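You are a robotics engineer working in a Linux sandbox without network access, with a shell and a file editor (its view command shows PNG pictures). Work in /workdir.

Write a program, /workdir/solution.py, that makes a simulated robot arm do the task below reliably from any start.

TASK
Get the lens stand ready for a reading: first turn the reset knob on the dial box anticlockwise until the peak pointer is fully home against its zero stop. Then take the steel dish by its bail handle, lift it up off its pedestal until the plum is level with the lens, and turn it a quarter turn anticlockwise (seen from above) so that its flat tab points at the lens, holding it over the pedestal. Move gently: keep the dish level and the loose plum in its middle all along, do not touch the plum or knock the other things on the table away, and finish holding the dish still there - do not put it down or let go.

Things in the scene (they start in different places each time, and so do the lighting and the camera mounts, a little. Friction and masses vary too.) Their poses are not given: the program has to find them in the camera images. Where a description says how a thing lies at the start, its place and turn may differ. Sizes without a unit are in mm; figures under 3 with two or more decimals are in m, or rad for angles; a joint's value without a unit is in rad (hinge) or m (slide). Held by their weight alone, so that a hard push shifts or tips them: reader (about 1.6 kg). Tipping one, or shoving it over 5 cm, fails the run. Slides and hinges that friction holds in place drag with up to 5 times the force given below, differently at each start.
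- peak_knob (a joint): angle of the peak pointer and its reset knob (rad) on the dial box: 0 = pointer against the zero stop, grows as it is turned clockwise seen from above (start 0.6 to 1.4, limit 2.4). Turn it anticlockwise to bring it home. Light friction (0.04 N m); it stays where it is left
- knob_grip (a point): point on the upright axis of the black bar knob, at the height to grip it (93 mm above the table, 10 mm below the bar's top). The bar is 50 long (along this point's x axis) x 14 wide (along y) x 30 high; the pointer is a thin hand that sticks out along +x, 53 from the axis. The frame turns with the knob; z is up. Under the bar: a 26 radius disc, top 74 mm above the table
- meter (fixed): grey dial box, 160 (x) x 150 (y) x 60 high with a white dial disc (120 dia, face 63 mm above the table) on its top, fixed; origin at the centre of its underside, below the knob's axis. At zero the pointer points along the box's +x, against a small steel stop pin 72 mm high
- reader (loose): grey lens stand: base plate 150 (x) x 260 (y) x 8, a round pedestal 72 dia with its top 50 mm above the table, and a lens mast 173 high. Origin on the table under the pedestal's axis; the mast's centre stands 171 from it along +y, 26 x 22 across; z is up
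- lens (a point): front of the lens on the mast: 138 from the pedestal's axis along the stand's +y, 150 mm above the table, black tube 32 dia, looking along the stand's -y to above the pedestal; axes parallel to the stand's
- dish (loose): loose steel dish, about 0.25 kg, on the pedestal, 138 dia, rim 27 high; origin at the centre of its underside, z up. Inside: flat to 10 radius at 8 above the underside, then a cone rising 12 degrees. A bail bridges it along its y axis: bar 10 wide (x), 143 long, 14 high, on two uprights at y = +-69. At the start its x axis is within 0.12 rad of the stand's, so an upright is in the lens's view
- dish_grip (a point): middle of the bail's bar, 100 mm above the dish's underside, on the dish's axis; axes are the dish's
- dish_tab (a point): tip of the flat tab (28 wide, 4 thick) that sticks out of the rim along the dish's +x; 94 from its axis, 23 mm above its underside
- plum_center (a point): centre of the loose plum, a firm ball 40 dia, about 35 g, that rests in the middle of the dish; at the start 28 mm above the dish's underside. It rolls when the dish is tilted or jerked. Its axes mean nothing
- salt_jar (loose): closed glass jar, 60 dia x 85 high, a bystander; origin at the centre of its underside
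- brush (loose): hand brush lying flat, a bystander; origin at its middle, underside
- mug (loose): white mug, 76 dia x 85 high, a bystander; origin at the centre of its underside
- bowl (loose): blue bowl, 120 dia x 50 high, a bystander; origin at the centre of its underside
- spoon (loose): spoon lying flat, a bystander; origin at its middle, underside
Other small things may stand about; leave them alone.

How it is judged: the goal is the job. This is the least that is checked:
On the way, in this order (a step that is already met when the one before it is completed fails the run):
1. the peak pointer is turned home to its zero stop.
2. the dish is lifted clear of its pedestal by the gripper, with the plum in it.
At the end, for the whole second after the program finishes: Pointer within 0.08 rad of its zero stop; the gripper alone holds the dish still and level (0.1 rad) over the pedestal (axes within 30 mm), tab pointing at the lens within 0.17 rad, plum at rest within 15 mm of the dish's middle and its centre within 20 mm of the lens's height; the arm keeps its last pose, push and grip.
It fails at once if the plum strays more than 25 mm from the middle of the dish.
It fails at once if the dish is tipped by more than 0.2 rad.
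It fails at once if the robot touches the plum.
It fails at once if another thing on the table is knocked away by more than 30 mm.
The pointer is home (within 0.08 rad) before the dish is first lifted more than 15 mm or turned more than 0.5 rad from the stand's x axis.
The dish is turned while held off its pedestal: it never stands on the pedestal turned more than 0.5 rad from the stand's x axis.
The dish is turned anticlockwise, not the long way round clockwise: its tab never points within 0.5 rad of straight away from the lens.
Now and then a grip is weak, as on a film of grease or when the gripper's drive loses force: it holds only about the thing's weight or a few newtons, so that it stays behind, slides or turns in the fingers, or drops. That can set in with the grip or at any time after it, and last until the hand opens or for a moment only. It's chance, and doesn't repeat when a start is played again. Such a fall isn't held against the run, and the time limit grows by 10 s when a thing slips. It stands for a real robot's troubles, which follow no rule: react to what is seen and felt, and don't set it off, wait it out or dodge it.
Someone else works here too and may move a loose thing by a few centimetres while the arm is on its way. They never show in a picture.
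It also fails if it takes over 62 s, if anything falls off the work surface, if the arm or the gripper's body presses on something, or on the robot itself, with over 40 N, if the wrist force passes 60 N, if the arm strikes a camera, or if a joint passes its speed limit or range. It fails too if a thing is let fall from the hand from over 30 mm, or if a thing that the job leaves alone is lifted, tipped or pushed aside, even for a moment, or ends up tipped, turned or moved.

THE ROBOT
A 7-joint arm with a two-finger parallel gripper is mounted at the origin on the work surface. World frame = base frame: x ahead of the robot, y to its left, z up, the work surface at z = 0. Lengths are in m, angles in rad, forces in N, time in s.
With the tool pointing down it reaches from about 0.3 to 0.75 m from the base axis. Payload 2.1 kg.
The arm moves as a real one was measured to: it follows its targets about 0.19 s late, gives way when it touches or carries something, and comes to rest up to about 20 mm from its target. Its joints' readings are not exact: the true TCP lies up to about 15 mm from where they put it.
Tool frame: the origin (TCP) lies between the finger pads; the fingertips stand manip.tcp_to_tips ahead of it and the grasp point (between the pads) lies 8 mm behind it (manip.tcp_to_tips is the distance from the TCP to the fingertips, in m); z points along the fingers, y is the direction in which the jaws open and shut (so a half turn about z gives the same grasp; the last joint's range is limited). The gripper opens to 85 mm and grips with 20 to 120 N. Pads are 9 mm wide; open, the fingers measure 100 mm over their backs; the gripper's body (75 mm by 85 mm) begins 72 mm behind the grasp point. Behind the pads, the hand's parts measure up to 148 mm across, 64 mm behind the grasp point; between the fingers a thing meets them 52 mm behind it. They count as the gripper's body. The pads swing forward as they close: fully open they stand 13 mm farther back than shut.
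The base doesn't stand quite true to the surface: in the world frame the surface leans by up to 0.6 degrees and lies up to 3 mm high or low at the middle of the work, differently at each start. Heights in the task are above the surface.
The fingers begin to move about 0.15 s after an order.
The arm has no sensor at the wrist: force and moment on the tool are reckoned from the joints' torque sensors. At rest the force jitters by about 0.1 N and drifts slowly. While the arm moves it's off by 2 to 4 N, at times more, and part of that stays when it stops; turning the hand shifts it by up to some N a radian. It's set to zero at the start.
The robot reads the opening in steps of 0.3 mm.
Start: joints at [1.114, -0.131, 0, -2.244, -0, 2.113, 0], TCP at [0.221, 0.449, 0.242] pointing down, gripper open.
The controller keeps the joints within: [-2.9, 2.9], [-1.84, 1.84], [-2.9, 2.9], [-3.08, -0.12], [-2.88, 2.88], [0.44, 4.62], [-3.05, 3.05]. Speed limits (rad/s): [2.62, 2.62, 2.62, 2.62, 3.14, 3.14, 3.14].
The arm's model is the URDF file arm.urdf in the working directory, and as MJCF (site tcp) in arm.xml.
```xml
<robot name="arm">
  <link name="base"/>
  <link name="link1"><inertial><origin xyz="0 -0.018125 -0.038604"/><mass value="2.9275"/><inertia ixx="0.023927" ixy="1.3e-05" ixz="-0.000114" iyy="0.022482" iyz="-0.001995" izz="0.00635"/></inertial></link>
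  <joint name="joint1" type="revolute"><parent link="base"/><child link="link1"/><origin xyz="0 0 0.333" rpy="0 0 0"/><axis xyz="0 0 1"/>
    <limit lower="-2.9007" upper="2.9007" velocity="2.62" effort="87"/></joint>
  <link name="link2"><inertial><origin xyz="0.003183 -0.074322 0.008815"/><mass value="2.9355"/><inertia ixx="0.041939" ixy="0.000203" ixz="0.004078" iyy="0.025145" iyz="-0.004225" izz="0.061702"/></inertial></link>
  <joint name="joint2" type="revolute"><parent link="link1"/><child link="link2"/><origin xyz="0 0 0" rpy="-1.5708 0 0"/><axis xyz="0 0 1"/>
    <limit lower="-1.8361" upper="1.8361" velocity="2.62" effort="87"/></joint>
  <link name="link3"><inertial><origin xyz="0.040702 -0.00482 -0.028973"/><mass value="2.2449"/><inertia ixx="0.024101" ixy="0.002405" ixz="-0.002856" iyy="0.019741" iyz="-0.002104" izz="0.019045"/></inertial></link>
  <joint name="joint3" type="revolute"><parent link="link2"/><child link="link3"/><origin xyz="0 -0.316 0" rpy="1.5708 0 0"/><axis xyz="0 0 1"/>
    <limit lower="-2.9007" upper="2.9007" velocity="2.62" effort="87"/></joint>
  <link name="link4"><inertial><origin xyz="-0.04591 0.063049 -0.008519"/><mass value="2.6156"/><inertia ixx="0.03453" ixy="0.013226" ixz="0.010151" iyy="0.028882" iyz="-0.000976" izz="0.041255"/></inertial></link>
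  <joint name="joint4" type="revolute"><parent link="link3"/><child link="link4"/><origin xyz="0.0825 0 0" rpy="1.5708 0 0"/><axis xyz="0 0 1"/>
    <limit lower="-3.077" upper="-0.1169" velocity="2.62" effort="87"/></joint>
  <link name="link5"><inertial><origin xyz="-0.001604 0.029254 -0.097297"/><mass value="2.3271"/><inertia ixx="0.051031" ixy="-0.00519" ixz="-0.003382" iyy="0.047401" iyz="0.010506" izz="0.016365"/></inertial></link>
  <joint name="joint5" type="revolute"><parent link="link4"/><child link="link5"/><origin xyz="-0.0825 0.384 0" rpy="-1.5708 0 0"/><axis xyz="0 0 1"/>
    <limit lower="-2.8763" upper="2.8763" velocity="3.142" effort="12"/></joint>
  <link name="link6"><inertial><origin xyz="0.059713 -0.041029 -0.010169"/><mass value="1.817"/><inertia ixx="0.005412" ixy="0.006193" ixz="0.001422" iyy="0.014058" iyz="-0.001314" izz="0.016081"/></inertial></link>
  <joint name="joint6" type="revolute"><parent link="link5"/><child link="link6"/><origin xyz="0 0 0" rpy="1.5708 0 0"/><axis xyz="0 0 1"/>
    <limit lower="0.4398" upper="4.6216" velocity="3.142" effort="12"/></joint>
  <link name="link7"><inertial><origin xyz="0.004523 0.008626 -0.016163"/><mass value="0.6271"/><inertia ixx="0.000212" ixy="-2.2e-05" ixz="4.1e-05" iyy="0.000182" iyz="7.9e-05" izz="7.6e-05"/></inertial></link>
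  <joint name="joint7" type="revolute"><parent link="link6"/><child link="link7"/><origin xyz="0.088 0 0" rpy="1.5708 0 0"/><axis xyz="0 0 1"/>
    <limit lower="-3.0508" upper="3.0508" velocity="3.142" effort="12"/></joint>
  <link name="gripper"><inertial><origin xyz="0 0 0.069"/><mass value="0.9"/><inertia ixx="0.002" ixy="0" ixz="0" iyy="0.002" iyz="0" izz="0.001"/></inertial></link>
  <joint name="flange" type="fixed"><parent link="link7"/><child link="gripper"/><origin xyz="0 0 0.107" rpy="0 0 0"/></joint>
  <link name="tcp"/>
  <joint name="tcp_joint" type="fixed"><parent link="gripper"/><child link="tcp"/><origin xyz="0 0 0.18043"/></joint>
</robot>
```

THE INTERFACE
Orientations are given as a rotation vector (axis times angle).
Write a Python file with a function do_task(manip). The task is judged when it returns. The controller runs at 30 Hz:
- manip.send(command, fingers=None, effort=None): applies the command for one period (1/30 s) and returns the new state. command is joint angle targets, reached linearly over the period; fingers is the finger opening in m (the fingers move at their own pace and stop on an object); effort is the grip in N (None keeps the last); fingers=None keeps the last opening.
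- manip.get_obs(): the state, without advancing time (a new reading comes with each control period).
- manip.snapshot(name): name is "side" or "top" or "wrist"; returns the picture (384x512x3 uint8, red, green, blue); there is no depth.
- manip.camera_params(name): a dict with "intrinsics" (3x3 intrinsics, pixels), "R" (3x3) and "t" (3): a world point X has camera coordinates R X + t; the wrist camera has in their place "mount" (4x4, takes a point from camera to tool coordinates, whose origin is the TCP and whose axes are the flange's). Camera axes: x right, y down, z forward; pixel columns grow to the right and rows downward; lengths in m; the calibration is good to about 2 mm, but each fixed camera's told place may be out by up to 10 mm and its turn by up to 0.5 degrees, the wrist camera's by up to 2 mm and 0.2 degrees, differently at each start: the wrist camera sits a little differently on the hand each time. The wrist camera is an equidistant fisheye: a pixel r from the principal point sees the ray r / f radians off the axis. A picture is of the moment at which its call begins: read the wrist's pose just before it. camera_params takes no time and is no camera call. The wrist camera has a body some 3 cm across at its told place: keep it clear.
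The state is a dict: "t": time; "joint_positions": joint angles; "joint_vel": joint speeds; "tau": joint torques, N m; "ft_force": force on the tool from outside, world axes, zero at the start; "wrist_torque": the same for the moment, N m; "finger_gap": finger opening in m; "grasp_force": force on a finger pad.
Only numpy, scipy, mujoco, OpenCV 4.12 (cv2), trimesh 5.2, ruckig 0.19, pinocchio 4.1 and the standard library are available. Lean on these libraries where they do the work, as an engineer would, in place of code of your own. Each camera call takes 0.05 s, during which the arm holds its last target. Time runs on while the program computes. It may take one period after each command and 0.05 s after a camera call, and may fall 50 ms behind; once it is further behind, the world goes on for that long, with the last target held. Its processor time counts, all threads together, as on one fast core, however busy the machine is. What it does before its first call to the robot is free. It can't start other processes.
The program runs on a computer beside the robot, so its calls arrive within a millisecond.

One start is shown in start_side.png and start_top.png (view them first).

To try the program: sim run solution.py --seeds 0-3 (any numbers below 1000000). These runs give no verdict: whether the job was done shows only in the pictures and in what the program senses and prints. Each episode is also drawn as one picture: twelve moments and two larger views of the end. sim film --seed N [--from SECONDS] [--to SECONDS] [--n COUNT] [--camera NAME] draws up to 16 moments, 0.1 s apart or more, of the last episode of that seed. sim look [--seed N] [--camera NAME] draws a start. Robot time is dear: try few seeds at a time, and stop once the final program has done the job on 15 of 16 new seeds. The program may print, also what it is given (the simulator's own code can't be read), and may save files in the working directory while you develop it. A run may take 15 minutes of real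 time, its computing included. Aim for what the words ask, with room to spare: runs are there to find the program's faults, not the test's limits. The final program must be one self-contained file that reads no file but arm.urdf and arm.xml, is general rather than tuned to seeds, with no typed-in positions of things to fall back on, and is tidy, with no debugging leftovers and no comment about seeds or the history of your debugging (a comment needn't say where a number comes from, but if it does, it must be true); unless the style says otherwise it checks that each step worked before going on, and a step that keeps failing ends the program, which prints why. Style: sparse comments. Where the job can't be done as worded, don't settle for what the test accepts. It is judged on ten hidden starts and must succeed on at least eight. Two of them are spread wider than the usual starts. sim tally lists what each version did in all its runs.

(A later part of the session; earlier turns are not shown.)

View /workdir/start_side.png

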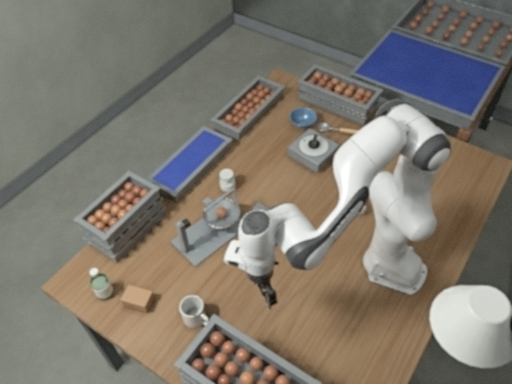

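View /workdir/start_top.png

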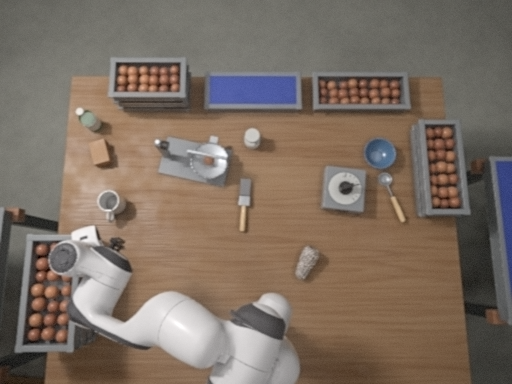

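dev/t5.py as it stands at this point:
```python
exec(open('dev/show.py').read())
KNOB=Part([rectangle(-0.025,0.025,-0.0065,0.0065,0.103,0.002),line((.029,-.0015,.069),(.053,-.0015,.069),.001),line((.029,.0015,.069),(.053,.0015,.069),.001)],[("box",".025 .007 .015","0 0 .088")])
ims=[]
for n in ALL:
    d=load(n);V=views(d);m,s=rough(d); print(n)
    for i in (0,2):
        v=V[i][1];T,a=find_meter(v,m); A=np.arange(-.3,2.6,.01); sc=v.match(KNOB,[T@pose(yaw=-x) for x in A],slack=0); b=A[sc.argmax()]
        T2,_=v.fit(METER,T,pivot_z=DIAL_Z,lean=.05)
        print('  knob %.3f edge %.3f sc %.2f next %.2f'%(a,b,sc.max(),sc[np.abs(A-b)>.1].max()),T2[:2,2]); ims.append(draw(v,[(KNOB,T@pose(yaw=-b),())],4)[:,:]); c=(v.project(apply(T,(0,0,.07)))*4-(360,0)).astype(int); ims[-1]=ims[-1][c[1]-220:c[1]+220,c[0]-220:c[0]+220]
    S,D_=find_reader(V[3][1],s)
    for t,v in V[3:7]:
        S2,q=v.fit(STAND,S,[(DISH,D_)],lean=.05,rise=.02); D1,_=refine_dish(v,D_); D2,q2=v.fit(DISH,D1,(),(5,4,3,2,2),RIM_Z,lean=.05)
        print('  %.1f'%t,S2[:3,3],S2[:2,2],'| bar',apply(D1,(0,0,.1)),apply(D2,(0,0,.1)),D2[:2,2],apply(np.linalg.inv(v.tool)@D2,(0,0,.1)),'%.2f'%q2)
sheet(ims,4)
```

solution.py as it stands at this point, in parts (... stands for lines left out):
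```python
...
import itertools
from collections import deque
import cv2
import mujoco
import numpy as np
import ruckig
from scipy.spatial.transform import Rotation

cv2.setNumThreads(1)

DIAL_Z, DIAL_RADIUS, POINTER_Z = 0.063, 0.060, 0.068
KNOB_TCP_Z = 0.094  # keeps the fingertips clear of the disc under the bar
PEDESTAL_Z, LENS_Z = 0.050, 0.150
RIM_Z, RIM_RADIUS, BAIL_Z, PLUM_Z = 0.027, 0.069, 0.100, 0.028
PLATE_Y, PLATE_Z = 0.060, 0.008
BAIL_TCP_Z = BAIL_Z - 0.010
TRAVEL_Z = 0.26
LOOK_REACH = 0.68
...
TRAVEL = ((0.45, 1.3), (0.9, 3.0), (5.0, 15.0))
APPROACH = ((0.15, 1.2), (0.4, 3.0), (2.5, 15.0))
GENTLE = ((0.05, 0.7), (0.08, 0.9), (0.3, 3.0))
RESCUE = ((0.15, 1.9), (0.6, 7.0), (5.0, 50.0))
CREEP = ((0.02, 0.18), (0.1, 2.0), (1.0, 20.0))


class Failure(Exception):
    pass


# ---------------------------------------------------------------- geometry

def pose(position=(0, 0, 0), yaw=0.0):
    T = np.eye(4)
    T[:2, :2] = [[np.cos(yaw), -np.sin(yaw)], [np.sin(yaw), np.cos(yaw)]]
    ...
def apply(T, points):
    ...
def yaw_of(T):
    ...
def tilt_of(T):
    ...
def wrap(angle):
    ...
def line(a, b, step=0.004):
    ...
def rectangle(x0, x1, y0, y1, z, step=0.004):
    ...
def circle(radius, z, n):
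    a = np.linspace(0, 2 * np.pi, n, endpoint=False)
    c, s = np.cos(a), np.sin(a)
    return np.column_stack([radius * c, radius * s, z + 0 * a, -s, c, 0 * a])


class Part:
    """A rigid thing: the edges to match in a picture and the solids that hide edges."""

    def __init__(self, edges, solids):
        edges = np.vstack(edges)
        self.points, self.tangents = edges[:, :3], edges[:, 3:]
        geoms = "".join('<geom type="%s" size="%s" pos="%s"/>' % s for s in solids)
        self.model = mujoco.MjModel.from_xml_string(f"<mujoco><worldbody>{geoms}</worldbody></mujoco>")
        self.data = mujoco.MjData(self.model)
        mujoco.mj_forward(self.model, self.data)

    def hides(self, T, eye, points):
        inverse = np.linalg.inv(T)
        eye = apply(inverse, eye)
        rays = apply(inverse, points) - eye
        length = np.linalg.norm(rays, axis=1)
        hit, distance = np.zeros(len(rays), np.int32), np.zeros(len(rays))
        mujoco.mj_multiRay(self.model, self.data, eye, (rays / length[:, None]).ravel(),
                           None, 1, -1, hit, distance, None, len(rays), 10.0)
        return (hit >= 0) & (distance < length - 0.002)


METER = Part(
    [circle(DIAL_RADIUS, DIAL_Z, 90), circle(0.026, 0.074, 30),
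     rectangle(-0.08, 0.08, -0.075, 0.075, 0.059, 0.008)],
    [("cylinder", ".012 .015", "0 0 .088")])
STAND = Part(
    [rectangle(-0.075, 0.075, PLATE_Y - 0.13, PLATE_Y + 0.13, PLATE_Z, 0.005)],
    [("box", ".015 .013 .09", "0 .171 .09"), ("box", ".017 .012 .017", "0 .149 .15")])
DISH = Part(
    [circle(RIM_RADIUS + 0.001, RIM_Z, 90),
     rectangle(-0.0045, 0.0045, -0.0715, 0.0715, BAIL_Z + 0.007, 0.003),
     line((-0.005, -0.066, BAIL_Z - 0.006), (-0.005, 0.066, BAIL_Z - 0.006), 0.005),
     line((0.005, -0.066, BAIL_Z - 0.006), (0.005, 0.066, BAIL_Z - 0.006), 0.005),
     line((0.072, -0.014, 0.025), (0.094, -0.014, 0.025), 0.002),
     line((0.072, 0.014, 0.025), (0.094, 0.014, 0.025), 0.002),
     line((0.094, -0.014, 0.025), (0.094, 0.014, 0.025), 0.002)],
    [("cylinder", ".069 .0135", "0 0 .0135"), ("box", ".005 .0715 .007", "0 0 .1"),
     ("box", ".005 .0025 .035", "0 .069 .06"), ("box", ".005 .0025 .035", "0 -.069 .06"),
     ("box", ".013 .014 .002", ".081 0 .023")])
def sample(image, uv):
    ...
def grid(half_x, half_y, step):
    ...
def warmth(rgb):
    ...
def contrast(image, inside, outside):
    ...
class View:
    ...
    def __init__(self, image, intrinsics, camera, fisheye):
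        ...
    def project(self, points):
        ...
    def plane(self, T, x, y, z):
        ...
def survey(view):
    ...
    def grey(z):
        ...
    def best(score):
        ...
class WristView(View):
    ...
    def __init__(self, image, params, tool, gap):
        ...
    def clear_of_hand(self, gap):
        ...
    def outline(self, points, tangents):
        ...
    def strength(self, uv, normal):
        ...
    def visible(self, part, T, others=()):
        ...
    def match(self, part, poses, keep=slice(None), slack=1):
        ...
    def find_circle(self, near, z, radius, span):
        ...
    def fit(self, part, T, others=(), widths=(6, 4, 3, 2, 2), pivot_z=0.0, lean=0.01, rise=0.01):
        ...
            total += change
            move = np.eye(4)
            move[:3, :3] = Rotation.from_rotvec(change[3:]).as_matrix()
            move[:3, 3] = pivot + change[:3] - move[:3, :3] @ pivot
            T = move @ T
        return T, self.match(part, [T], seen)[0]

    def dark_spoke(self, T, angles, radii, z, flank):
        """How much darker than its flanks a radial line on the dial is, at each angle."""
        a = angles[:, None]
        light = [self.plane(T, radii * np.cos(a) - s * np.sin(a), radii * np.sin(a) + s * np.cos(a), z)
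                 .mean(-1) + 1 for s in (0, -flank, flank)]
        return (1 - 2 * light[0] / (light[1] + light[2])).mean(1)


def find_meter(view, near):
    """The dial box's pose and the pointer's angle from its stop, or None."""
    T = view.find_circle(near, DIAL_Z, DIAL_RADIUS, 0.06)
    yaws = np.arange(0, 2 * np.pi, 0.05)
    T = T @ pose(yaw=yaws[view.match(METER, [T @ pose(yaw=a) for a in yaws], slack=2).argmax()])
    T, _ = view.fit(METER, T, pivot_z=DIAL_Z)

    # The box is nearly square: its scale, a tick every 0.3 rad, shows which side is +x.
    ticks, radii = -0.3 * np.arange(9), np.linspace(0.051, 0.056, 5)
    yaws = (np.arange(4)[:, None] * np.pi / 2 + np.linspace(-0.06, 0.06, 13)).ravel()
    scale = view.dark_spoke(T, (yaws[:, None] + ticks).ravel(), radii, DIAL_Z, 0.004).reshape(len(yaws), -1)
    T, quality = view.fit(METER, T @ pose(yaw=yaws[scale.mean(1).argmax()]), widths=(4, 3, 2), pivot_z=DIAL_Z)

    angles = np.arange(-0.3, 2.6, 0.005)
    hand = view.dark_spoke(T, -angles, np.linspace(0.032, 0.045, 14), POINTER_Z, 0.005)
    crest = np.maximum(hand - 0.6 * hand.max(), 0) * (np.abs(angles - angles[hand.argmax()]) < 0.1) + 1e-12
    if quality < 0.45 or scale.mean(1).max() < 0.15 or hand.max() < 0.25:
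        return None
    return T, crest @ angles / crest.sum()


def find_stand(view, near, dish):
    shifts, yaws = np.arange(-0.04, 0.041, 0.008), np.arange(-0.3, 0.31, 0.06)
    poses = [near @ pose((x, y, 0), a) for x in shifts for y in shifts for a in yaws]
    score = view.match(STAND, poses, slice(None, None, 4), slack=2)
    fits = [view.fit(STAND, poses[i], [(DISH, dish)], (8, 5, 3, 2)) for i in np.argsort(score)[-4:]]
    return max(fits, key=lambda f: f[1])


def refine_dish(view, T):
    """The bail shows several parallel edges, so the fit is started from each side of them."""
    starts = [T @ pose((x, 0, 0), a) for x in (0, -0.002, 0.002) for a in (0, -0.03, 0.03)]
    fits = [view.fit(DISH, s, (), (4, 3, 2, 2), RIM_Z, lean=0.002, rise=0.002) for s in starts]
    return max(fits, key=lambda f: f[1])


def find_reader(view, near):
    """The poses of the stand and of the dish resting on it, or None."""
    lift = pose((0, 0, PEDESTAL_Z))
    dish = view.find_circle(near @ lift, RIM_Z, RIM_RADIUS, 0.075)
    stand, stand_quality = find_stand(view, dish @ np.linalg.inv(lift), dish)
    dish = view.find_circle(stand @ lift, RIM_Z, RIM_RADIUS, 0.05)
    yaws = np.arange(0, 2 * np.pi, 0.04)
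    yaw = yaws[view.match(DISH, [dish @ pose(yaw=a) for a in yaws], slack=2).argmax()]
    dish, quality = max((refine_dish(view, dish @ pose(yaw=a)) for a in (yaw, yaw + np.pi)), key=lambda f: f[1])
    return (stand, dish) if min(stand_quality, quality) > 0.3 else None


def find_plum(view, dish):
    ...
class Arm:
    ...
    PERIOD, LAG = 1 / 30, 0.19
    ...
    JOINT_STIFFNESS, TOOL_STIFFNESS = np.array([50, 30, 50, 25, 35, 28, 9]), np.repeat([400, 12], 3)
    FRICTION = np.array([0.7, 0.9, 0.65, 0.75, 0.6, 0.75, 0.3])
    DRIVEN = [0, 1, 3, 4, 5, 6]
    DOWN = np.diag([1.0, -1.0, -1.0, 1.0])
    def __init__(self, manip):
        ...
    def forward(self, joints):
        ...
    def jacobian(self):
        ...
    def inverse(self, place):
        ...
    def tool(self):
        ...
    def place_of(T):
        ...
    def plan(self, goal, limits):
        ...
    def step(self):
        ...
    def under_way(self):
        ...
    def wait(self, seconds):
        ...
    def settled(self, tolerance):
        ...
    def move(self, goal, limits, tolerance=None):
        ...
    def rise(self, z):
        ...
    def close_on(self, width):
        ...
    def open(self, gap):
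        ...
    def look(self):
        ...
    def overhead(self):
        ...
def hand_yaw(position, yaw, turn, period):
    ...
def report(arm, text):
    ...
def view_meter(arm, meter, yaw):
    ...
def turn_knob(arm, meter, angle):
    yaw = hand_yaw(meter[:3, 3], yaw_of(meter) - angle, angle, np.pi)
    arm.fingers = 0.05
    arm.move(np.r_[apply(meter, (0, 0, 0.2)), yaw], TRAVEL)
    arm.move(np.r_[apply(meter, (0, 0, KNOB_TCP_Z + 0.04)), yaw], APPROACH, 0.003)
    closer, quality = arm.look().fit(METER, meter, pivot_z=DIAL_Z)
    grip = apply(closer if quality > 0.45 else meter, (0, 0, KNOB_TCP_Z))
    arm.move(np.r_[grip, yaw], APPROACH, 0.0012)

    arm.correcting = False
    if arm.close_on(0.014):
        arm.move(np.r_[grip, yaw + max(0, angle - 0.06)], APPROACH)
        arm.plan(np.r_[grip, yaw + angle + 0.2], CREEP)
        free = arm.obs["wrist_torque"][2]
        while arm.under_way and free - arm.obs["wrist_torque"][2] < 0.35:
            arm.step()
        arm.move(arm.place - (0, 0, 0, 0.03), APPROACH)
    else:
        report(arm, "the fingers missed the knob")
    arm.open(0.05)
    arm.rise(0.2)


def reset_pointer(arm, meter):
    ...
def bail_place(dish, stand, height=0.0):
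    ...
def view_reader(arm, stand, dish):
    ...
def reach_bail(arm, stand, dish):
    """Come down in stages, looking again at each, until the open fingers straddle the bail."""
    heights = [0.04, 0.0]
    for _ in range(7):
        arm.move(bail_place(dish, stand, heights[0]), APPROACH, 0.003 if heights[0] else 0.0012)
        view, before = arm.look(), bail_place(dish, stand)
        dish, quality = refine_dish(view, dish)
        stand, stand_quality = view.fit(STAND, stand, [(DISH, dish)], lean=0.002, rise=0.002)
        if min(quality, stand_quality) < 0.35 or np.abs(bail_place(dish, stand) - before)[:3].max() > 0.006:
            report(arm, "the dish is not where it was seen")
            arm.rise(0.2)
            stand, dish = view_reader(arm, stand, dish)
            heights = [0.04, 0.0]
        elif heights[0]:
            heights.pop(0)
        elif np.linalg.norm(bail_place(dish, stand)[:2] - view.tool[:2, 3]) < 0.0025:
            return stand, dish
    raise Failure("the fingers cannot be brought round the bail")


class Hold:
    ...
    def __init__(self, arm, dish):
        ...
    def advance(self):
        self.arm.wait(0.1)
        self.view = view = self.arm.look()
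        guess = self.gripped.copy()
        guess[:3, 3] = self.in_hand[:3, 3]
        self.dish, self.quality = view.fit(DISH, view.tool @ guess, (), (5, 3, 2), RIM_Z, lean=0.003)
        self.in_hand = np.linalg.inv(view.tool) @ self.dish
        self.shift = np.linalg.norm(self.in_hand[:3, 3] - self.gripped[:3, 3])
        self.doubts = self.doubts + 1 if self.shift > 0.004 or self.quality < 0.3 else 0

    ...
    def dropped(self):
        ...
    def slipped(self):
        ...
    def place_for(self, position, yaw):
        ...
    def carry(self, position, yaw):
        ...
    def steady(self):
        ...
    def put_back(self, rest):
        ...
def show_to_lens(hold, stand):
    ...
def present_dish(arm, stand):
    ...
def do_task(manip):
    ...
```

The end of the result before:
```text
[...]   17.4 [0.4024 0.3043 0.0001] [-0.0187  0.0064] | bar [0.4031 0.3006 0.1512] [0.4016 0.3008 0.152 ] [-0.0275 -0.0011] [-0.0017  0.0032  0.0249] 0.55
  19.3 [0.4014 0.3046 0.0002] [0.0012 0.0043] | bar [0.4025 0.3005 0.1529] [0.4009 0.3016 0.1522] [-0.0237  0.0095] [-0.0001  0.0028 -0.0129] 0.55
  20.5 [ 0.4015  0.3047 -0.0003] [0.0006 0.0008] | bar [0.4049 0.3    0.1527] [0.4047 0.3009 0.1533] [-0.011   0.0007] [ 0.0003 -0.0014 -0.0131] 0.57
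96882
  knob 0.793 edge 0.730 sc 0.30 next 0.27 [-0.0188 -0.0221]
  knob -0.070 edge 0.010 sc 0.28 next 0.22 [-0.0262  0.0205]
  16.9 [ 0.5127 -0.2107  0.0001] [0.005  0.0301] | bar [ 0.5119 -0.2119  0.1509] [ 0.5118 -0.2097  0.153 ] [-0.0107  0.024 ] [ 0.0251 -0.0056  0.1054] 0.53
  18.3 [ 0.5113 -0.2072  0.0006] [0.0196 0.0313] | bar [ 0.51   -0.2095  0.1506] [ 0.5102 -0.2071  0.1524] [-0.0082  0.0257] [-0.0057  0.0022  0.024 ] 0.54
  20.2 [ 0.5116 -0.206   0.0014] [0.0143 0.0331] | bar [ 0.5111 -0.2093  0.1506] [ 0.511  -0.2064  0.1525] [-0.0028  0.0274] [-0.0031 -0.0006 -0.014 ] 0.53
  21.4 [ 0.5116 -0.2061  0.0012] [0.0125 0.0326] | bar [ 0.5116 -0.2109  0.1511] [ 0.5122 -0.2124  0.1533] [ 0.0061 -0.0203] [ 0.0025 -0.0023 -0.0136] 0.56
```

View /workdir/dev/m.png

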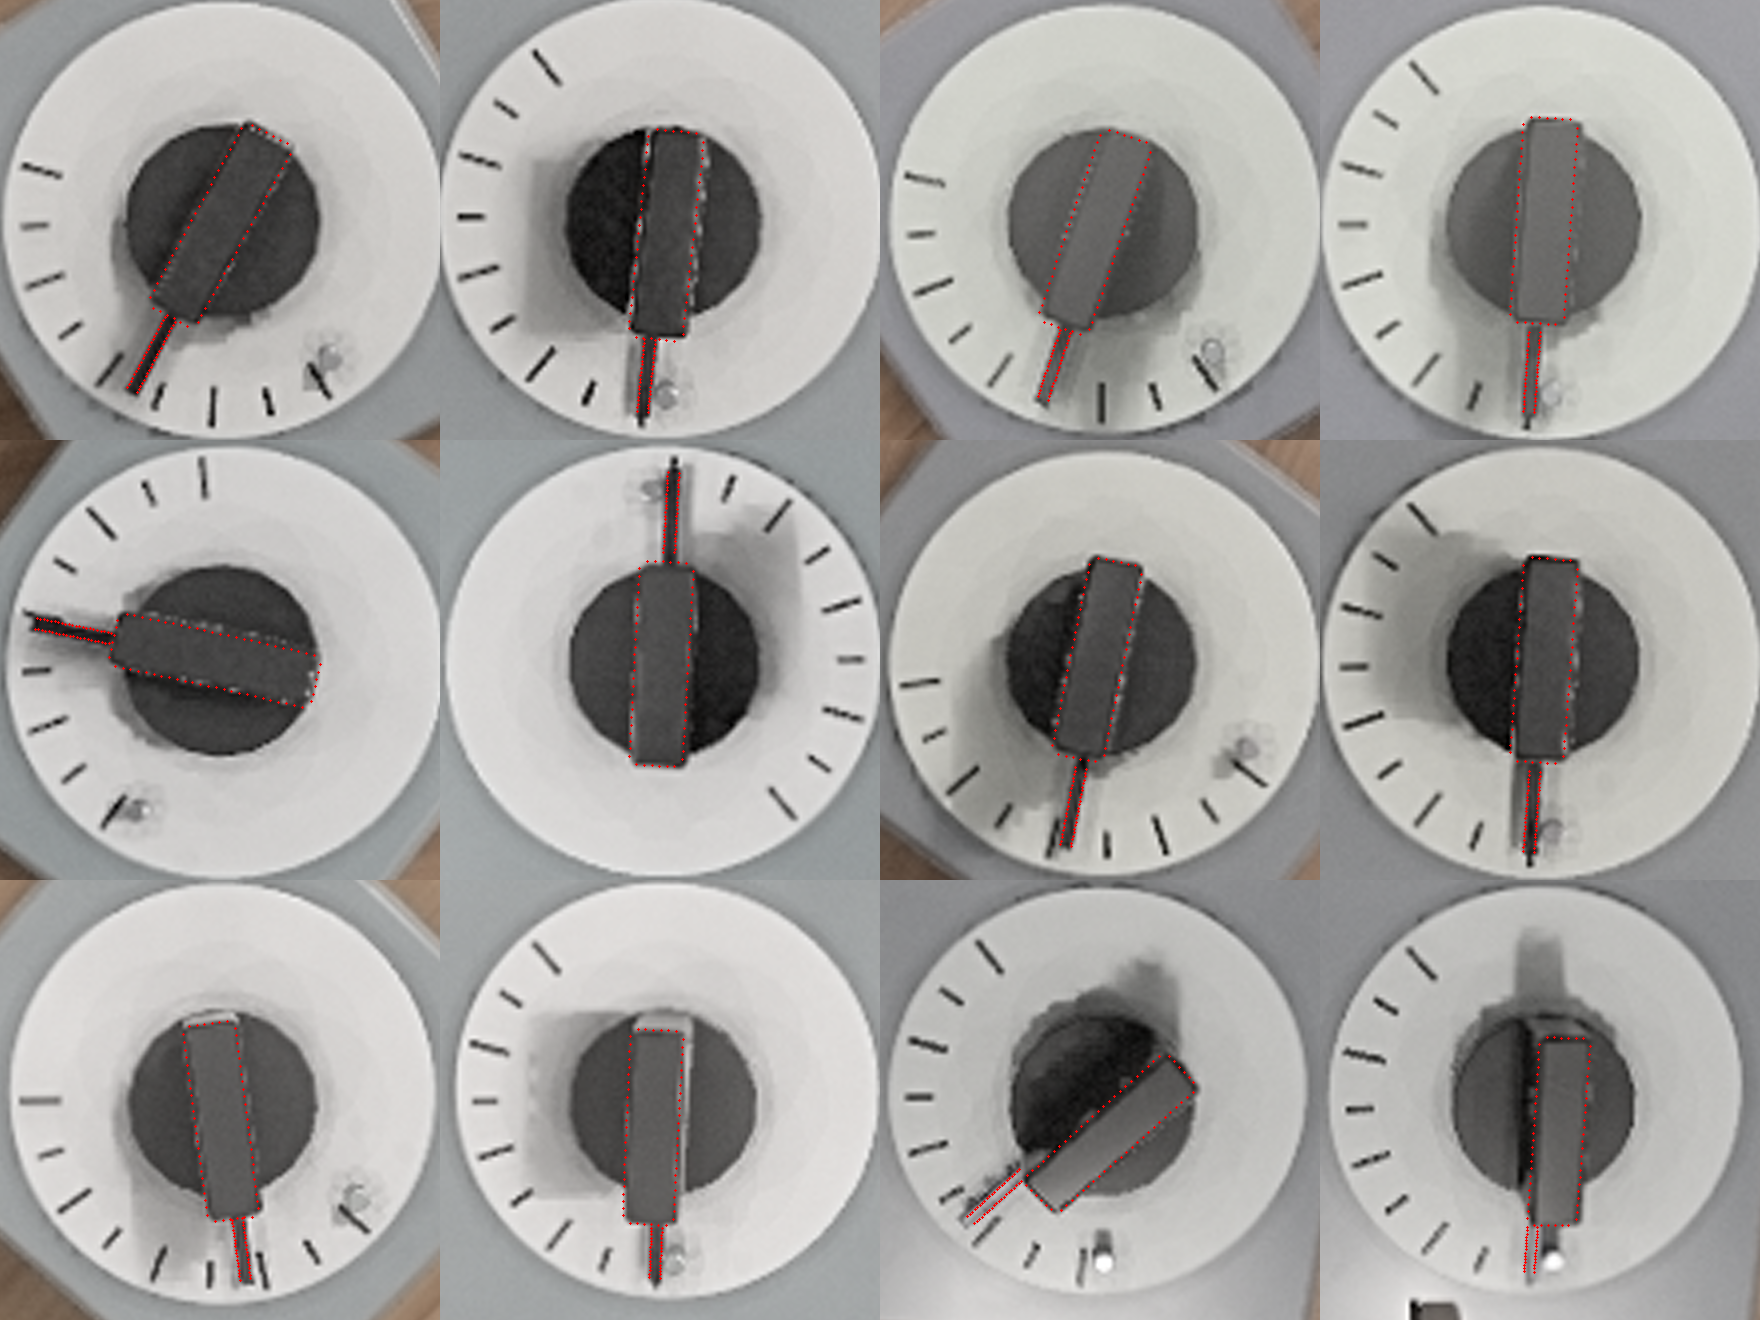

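```bash
cd /workdir; python - <<'E'
s=open('solution.py').read()
s=s.replace('''STAND = Part(''','''KNOB = Part(
    [rectangle(-0.025, 0.025, -0.0065, 0.0065, 0.103, 0.0015),
     line((0.029, -0.0015, POINTER_Z), (0.053, -0.0015, POINTER_Z), 0.0012),
     line((0.029, 0.0015, POINTER_Z), (0.053, 0.0015, POINTER_Z), 0.0012)],
    [])
STAND = Part(''')
s=s.replace('''     rectangle(-0.0045, 0.0045, -0.0715, 0.0715, BAIL_Z + 0.007, 0.003),
''','''     *(line((x, -0.0715, BAIL_Z + 0.007), (x, 0.0715, BAIL_Z + 0.007), 0.003) for x in (-0.0045, 0.0045)),
     *(line((-0.004, y, BAIL_Z + 0.007), (0.004, y, BAIL_Z + 0.007), 0.0005) for y in (-0.0715, 0.0715)),
''')
s=s.replace('''     line((-0.005, -0.066, BAIL_Z - 0.006), (-0.005, 0.066, BAIL_Z - 0.006), 0.005),
     line((0.005, -0.066, BAIL_Z - 0.006), (0.005, 0.066, BAIL_Z - 0.006), 0.005),
     line((0.072, -0.014, 0.025), (0.094, -0.014, 0.025), 0.002),
     line((0.072, 0.014, 0.025), (0.094, 0.014, 0.025), 0.002),
''','''     *(line((x, -0.066, BAIL_Z - 0.006), (x, 0.066, BAIL_Z - 0.006), 0.005) for x in (-0.005, 0.005)),
     *(line((0.072, y, 0.025), (0.094, y, 0.025), 0.002) for y in (-0.014, 0.014)),
''')
a=s.index("    def fit("); b=s.index("    def dark_spoke")
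s=s[:a]+'''    def fit(self, part, T, freedom, widths=(6, 4, 3, 2, 2), pivot_z=0.0, others=()):
        """Refine a pose and rate it. `freedom` is the expected change along and about the part's axes."""
        seen = self.visible(part, T, others)
        if seen.sum() < 25:
            return T, 0.0
        stiffness, total = 1 / np.array(freedom) ** 2, np.zeros(6)
        arms = part.points[seen] - (0, 0, pivot_z)
        for width in widths:
            points = apply(T, part.points[seen])
            uv, normal = self.outline(points, part.tangents[seen] @ T[:3, :3].T)
            offsets = np.arange(-width, width + 0.1, 0.5)
            profile = self.strength(uv[:, None] + offsets[:, None] * normal[:, None], normal[:, None])
            profile *= np.exp(-0.25 * (offsets / width) ** 2)
            peak = offsets[profile.argmax(1)]
            near = profile ** 4 * (np.abs(offsets - peak[:, None]) <= 1) + 1e-12
            miss = near @ offsets / near.sum(1)
            slope = np.stack([((self.project(points + 1e-5 * axis) - uv) * normal).sum(1) / 1e-5
                              for axis in T[:3, :3].T], 1)
            J = np.hstack([slope, np.cross(arms, slope)])
            change = np.zeros(6)
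            for scale in (width, width / 2, width / 3):
                weight = 0.5 * profile.max(1) / (1 + ((miss - J @ change) / scale) ** 2)
                change = np.linalg.solve((J.T * weight) @ J + np.diag(stiffness),
                                         (J.T * weight) @ miss - stiffness * total)
            total += change
            move = pose(change[:3] + (0, 0, pivot_z))
            move[:3, :3] = Rotation.from_rotvec(change[3:]).as_matrix()
            T = T @ move @ pose((0, 0, -pivot_z))
        return T, self.match(part, [T], seen)[0]

'''+s[b:]
s=s.replace('''

class Failure''','''
# How far a fit may move a part along and about its own x, y and z.
ON_TABLE = (0.05, 0.05, 0.01, 0.015, 0.015, 0.5)
ON_PEDESTAL = (0.05, 0.05, 0.002, 0.015, 0.004, 0.5)
IN_HAND = (0.002, 0.01, 0.01, 0.003, 0.002, 0.002)


class Failure''')
s=s.replace("view.fit(METER, T, pivot_z=DIAL_Z)","view.fit(METER, T, ON_TABLE, pivot_z=DIAL_Z)").replace("), widths=(4, 3, 2), pivot_z=DIAL_Z)","), ON_TABLE, (4, 3, 2), DIAL_Z)")
s=s.replace("fit(METER, meter, pivot_z","fit(METER, meter, ON_TABLE, pivot_z")
s=s.replace("poses[i], [(DISH, dish)], (8, 5, 3, 2))","poses[i], ON_TABLE, (8, 5, 3, 2), others=[(DISH, dish)])")
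s=s.replace("view.fit(DISH, s, (), (4, 3, 2, 2), RIM_Z, lean=0.002, rise=0.002)","view.fit(DISH, s, ON_PEDESTAL, (5, 4, 3, 2), RIM_Z)")
s=s.replace("view.fit(STAND, stand, [(DISH, dish)], lean=0.002, rise=0.002)","view.fit(STAND, stand, ON_TABLE, others=[(DISH, dish)])")
s=s.replace("view.tool @ guess, (), (5, 3, 2), RIM_Z, lean=0.003)","view.tool @ guess, IN_HAND, (5, 3, 2), RIM_Z)")
a=s.index("    yaws = np.arange(0, 2 * np.pi, 0.04)"); b=s.index("    return (stand, dish) if")
s=s[:a]+'''    poses = [dish @ pose((x, y, 0), a) for a in np.arange(-0.6, 2.2, 0.04)
             for x, y in itertools.product((-0.002, 0.002), repeat=2)]
    dish, quality = refine_dish(view, poses[view.match(DISH, poses, slice(None, None, 2), slack=2).argmax()])
'''+s[b:]
s=s.replace("POINTER_Z = 0.063, 0.060, 0.068","POINTER_Z = 0.063, 0.060, 0.069")
open('solution.py','w').write(s)
E
cat > dev/t6.py <<'E'
exec(open('dev/show.py').read())
import solution
for n in ALL:
    d=load(n);V=views(d);m,s=rough(d); print(n)
    for i in (0,2):
        v=V[i][1];T,a=find_meter(v,m); A=np.arange(-.3,2.6,.01); P=[T@pose(yaw=-x) for x in A]
        bar=slice(0,-40);pt=slice(-40,None)
        S={'all0':v.match(KNOB,P,slack=0),'all1':v.match(KNOB,P,slack=1),'bar1':v.match(KNOB,P,bar,1),'bar2':v.match(KNOB,P,bar,2),'pt':v.match(KNOB,P,pt,0)}
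        S['mix']=S['all1']+S['all0']+.2*v.dark_spoke(T,-A,np.linspace(.032,.045,14),.069,.005)
        print('  %.2f'%a,*['%s %.2f %.2f/%.2f |'%(k,A[sc.argmax()],sc.max(),sc[np.abs(A-A[sc.argmax()])>.25].max()) for k,sc in S.items()])
    S,D_=find_reader(V[3][1],s); print('  moved',(S-s)[:2,3],(T-m)[:2,3])
    for t,v in V[3:7]:
        D_,q=refine_dish(v,D_); S,qs=v.fit(STAND,S,ON_TABLE,others=[(DISH,D_)])
        print('  %.1f'%t,S[:3,3],S[:2,2],'| bar',apply(D_,(0,0,.1)),D_[:2,2],apply(np.linalg.inv(v.tool)@D_,(0,0,.1)),'%.2f %.2f'%(q,qs))
    class A_:
        obs={'finger_gap':.007}
        def wait(s,t):pass
        def look(s): s.t,v=next(s.it); return v
    a=A_(); a.it=iter(V[6:]); h=Hold(a,D_); L=[]
    for k in range(9 if n in (57884,67495) else 64):
        try: h.advance()
        except StopIteration: break
        L.append(np.r_[(h.in_hand-h.gripped)[:3,3]*1e3,h.shift*1e3,h.quality])
    print('  hold',np.min(L,0),np.max(L,0))
E
python dev/t6.py
```

```text
57884
  1.04 all0 1.04 0.29/0.15 | all1 1.05 0.34/0.19 | bar1 1.06 0.25/0.19 | bar2 1.03 0.26/0.23 | pt 1.04 0.52/0.16 | mix 1.04 0.78/0.34 |
  0.01 all0 0.09 0.27/0.17 | all1 -0.02 0.37/0.21 | bar1 -0.05 0.33/0.24 | bar2 -0.05 0.36/0.28 | pt 0.00 0.46/0.18 | mix 0.01 0.76/0.34 |
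  moved [-0.0047 -0.0161] [ 0.0018 -0.0117]
  17.7 [ 0.5252 -0.1711  0.0016] [-0.0004  0.0077] | bar [ 0.5268 -0.1686  0.1531] [-0.0044  0.0127] [ 0.0148 -0.0003  0.1115] 0.57 0.84
  19.7 [ 0.5248 -0.1682  0.0013] [-0.0016  0.0094] | bar [ 0.526  -0.1661  0.1532] [-0.0092  0.0114] [-0.0029  0.0043  0.0299] 0.59 0.87
  21.6 [ 0.5251 -0.1667  0.0018] [-0.0024  0.0105] | bar [ 0.5263 -0.1649  0.1535] [-0.0112  0.0161] [-0.0013 -0.0011 -0.0121] 0.59 0.87
  22.7 [ 0.525  -0.1667  0.0017] [-0.0024  0.0109] | bar [ 0.5278 -0.1654  0.1527] [-0.0115  0.0143] [-0.0011 -0.0007 -0.0094] 0.60 0.86
  hold [ 0.1092 -0.3     0.6486  0.6632  0.5906] [ 0.2026 -0.0464  1.0789  1.115   0.5969]
41349
  0.90 all0 0.91 0.29/0.14 | all1 0.96 0.34/0.17 | bar1 0.90 0.26/0.18 | bar2 0.92 0.28/0.21 | pt 0.91 0.44/0.17 | mix 0.90 0.70/0.31 |
  -0.00 all0 0.00 0.28/0.12 | all1 0.03 0.31/0.16 | bar1 0.04 0.22/0.17 | bar2 0.02 0.25/0.19 | pt -0.01 0.46/0.15 | mix 0.00 0.66/0.27 |
  moved [ 0.0246 -0.0245] [ 0.0126 -0.0315]
  17.2 [ 0.5796  0.1555 -0.0041] [-0.005   0.0027] | bar [0.5756 0.1567 0.1483] [-0.014   0.0162] [ 0.0275 -0.0106  0.1106] 0.57 0.74
  19.1 [ 0.5768  0.1567 -0.0036] [-0.0073  0.0038] | bar [0.5732 0.158  0.1473] [-0.0168  0.0198] [-0.004   0.0015  0.0272] 0.54 0.73
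  21.0 [ 0.5763  0.1575 -0.0028] [-0.0083  0.0061] | bar [0.5719 0.1587 0.1484] [-0.02    0.0145] [-0.0031  0.0014 -0.0112] 0.55 0.76
  22.2 [ 0.5764  0.1576 -0.0026] [-0.0086  0.0076] | bar [0.5721 0.1587 0.1484] [-0.0238  0.0132] [-0.003   0.0014 -0.0107] 0.57 0.75
  hold [-0.6285 -0.8058 -0.2953  0.6234  0.4812] [ 0.9221 -0.047   2.748   2.9295  0.5801]
67495
  1.15 all0 1.16 0.27/0.17 | all1 1.21 0.32/0.21 | bar1 1.22 0.23/0.19 | bar2 1.17 0.26/0.20 | pt 1.16 0.46/0.22 | mix 1.16 0.74/0.35 |
  0.01 all0 0.01 0.33/0.13 | all1 0.00 0.38/0.19 | bar1 0.00 0.31/0.21 | bar2 -0.01 0.32/0.23 | pt 0.01 0.52/0.15 | mix 0.01 0.84/0.32 |
  moved [-0.0102 -0.0179] [ 0.0003 -0.0073]
  19.5 [ 0.5498 -0.3029 -0.0061] [-0.0028  0.0089] | bar [ 0.5494 -0.3016  0.1467] [-0.0038  0.0169] [0.0173 0.0064 0.1109] 0.52 0.83
  20.8 [ 0.5495 -0.2997 -0.005 ] [-0.0036  0.0109] | bar [ 0.5493 -0.2989  0.1463] [-0.0042  0.0207] [-0.003   0.0001  0.0268] 0.54 0.86
  22.7 [ 0.5495 -0.2987 -0.0043] [-0.0032  0.0122] | bar [ 0.5493 -0.2992  0.1464] [-0.0049  0.022 ] [-0.0008  0.0002 -0.0107] 0.52 0.86
  23.9 [ 0.5495 -0.2987 -0.0043] [-0.0027  0.0138] | bar [ 0.5511 -0.2985  0.146 ] [-0.0035  0.0295] [-0.0023 -0.0012 -0.0097] 0.55 0.84
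  hold [ 0.2296 -0.6711 -0.5627  0.5234  0.1845] [ 1.9928 -0.1803  2.6551  3.2658  0.5494]
47006
  1.12 all0 1.12 0.29/0.14 | all1 1.14 0.37/0.19 | bar1 1.14 0.30/0.23 | bar2 1.13 0.35/0.26 | pt 1.12 0.46/0.17 | mix 1.13 0.76/0.33 |
  0.02 all0 0.00 0.28/0.16 | all1 -0.02 0.37/0.24 | bar1 -0.02 0.30/0.22 | bar2 0.03 0.34/0.26 | pt 0.00 0.48/0.18 | mix 0.00 0.74/0.34 |
  moved [0.0186 0.0027] [-0.0027 -0.0066]
  18.8 [ 0.4786  0.3076 -0.0027] [-0.0082  0.0071] | bar [0.4719 0.3056 0.1474] [-0.0107 -0.0038] [-0.0031 -0.0085  0.1103] 0.54 0.81
  20.7 [ 0.4765  0.3097 -0.0029] [-0.01    0.0079] | bar [0.4703 0.3069 0.1489] [-0.0162 -0.0001] [-0.0024  0.0008  0.0237] 0.53 0.80
  22.5 [ 0.4759  0.3101 -0.0022] [-0.0102  0.0092] | bar [0.4695 0.3075 0.1496] [-0.0198  0.0035] [-0.0009  0.0016 -0.013 ] 0.52 0.81
  23.7 [ 0.4759  0.3101 -0.0022] [-0.0102  0.0101] | bar [0.472  0.3083 0.1499] [-0.0214  0.004 ] [-0.0009 -0.001  -0.0127] 0.55 0.81
  hold [-0.4682 -0.2541 -1.0905  0.2509  0.5289] [0.1267 0.7102 1.0028 1.185  0.6207]
63521
  0.69 all0 0.70 0.27/0.11 | all1 0.72 0.31/0.15 | bar1 0.72 0.25/0.15 | bar2 0.70 0.26/0.19 | pt 0.70 0.41/0.15 | mix 0.70 0.67/0.27 |
  -0.00 all0 0.00 0.31/0.13 | all1 -0.03 0.34/0.20 | bar1 0.00 0.33/0.19 | bar2 0.02 0.35/0.21 | pt 0.00 0.33/0.17 | mix 0.00 0.72/0.35 |
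  moved [ 0.0056 -0.0116] [-0.0102 -0.0188]
  16.2 [ 0.4056  0.3034 -0.0016] [-0.0023  0.0031] | bar [0.4058 0.3002 0.1514] [-0.0087  0.0025] [ 0.0103 -0.0073  0.1074] 0.57 0.82
  17.4 [ 0.4025  0.3047 -0.0005] [-0.0043  0.0036] | bar [0.4021 0.3008 0.1524] [-0.0159 -0.0021] [-0.0018  0.0028  0.0245] 0.55 0.78
  19.3 [0.4014 0.3049 0.0002] [-0.0042  0.0039] | bar [0.4011 0.3015 0.1534] [-0.0179  0.0024] [-0.0001  0.0026 -0.0141] 0.54 0.81
  20.5 [0.4014 0.3049 0.0002] [-0.0041  0.004 ] | bar [0.4044 0.301  0.1527] [-0.0173 -0.0012] [ 0.0002 -0.001  -0.0125] 0.57 0.81
  hold [-0.2517 -0.5175 -0.1074  0.0364  0.541 ] [0.2225 0.0859 1.6742 1.7664 0.6002]
96882
  0.80 all0 0.73 0.28/0.17 | all1 0.78 0.36/0.21 | bar1 0.73 0.34/0.24 | bar2 0.74 0.38/0.27 | pt 0.81 0.35/0.17 | mix 0.80 0.72/0.40 |
  -0.07 all0 0.01 0.28/0.15 | all1 -0.01 0.36/0.19 | bar1 -0.01 0.33/0.20 | bar2 -0.01 0.35/0.23 | pt 0.01 0.34/0.14 | mix 0.01 0.66/0.32 |
  moved [-0.0023 -0.026 ] [-0.0037 -0.0182]
  16.9 [ 0.5127 -0.2109 -0.0018] [0.0031 0.0114] | bar [ 0.5122 -0.21    0.1516] [-0.0001  0.0264] [ 0.0252 -0.0061  0.1069] 0.54 0.78
  18.3 [ 0.511  -0.2077 -0.0012] [0.0066 0.0164] | bar [ 0.5107 -0.2073  0.1522] [-0.0015  0.0266] [-0.0056  0.0017  0.0242] 0.55 0.77
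  20.2 [ 0.5115 -0.2064  0.0003] [0.0091 0.0229] | bar [ 0.5115 -0.2064  0.1518] [-0.0003  0.0306] [-0.0031 -0.001  -0.0133] 0.53 0.77
  21.4 [ 0.5116 -0.2063  0.0007] [0.0108 0.0275] | bar [ 0.5121 -0.2067  0.1521] [0.0003 0.0317] [-0.0032 -0.0012 -0.0125] 0.56 0.77
  hold [-0.3806 -0.509  -1.4374  0.0402  0.5404] [0.2641 0.1468 0.509  1.5491 0.6015]
```

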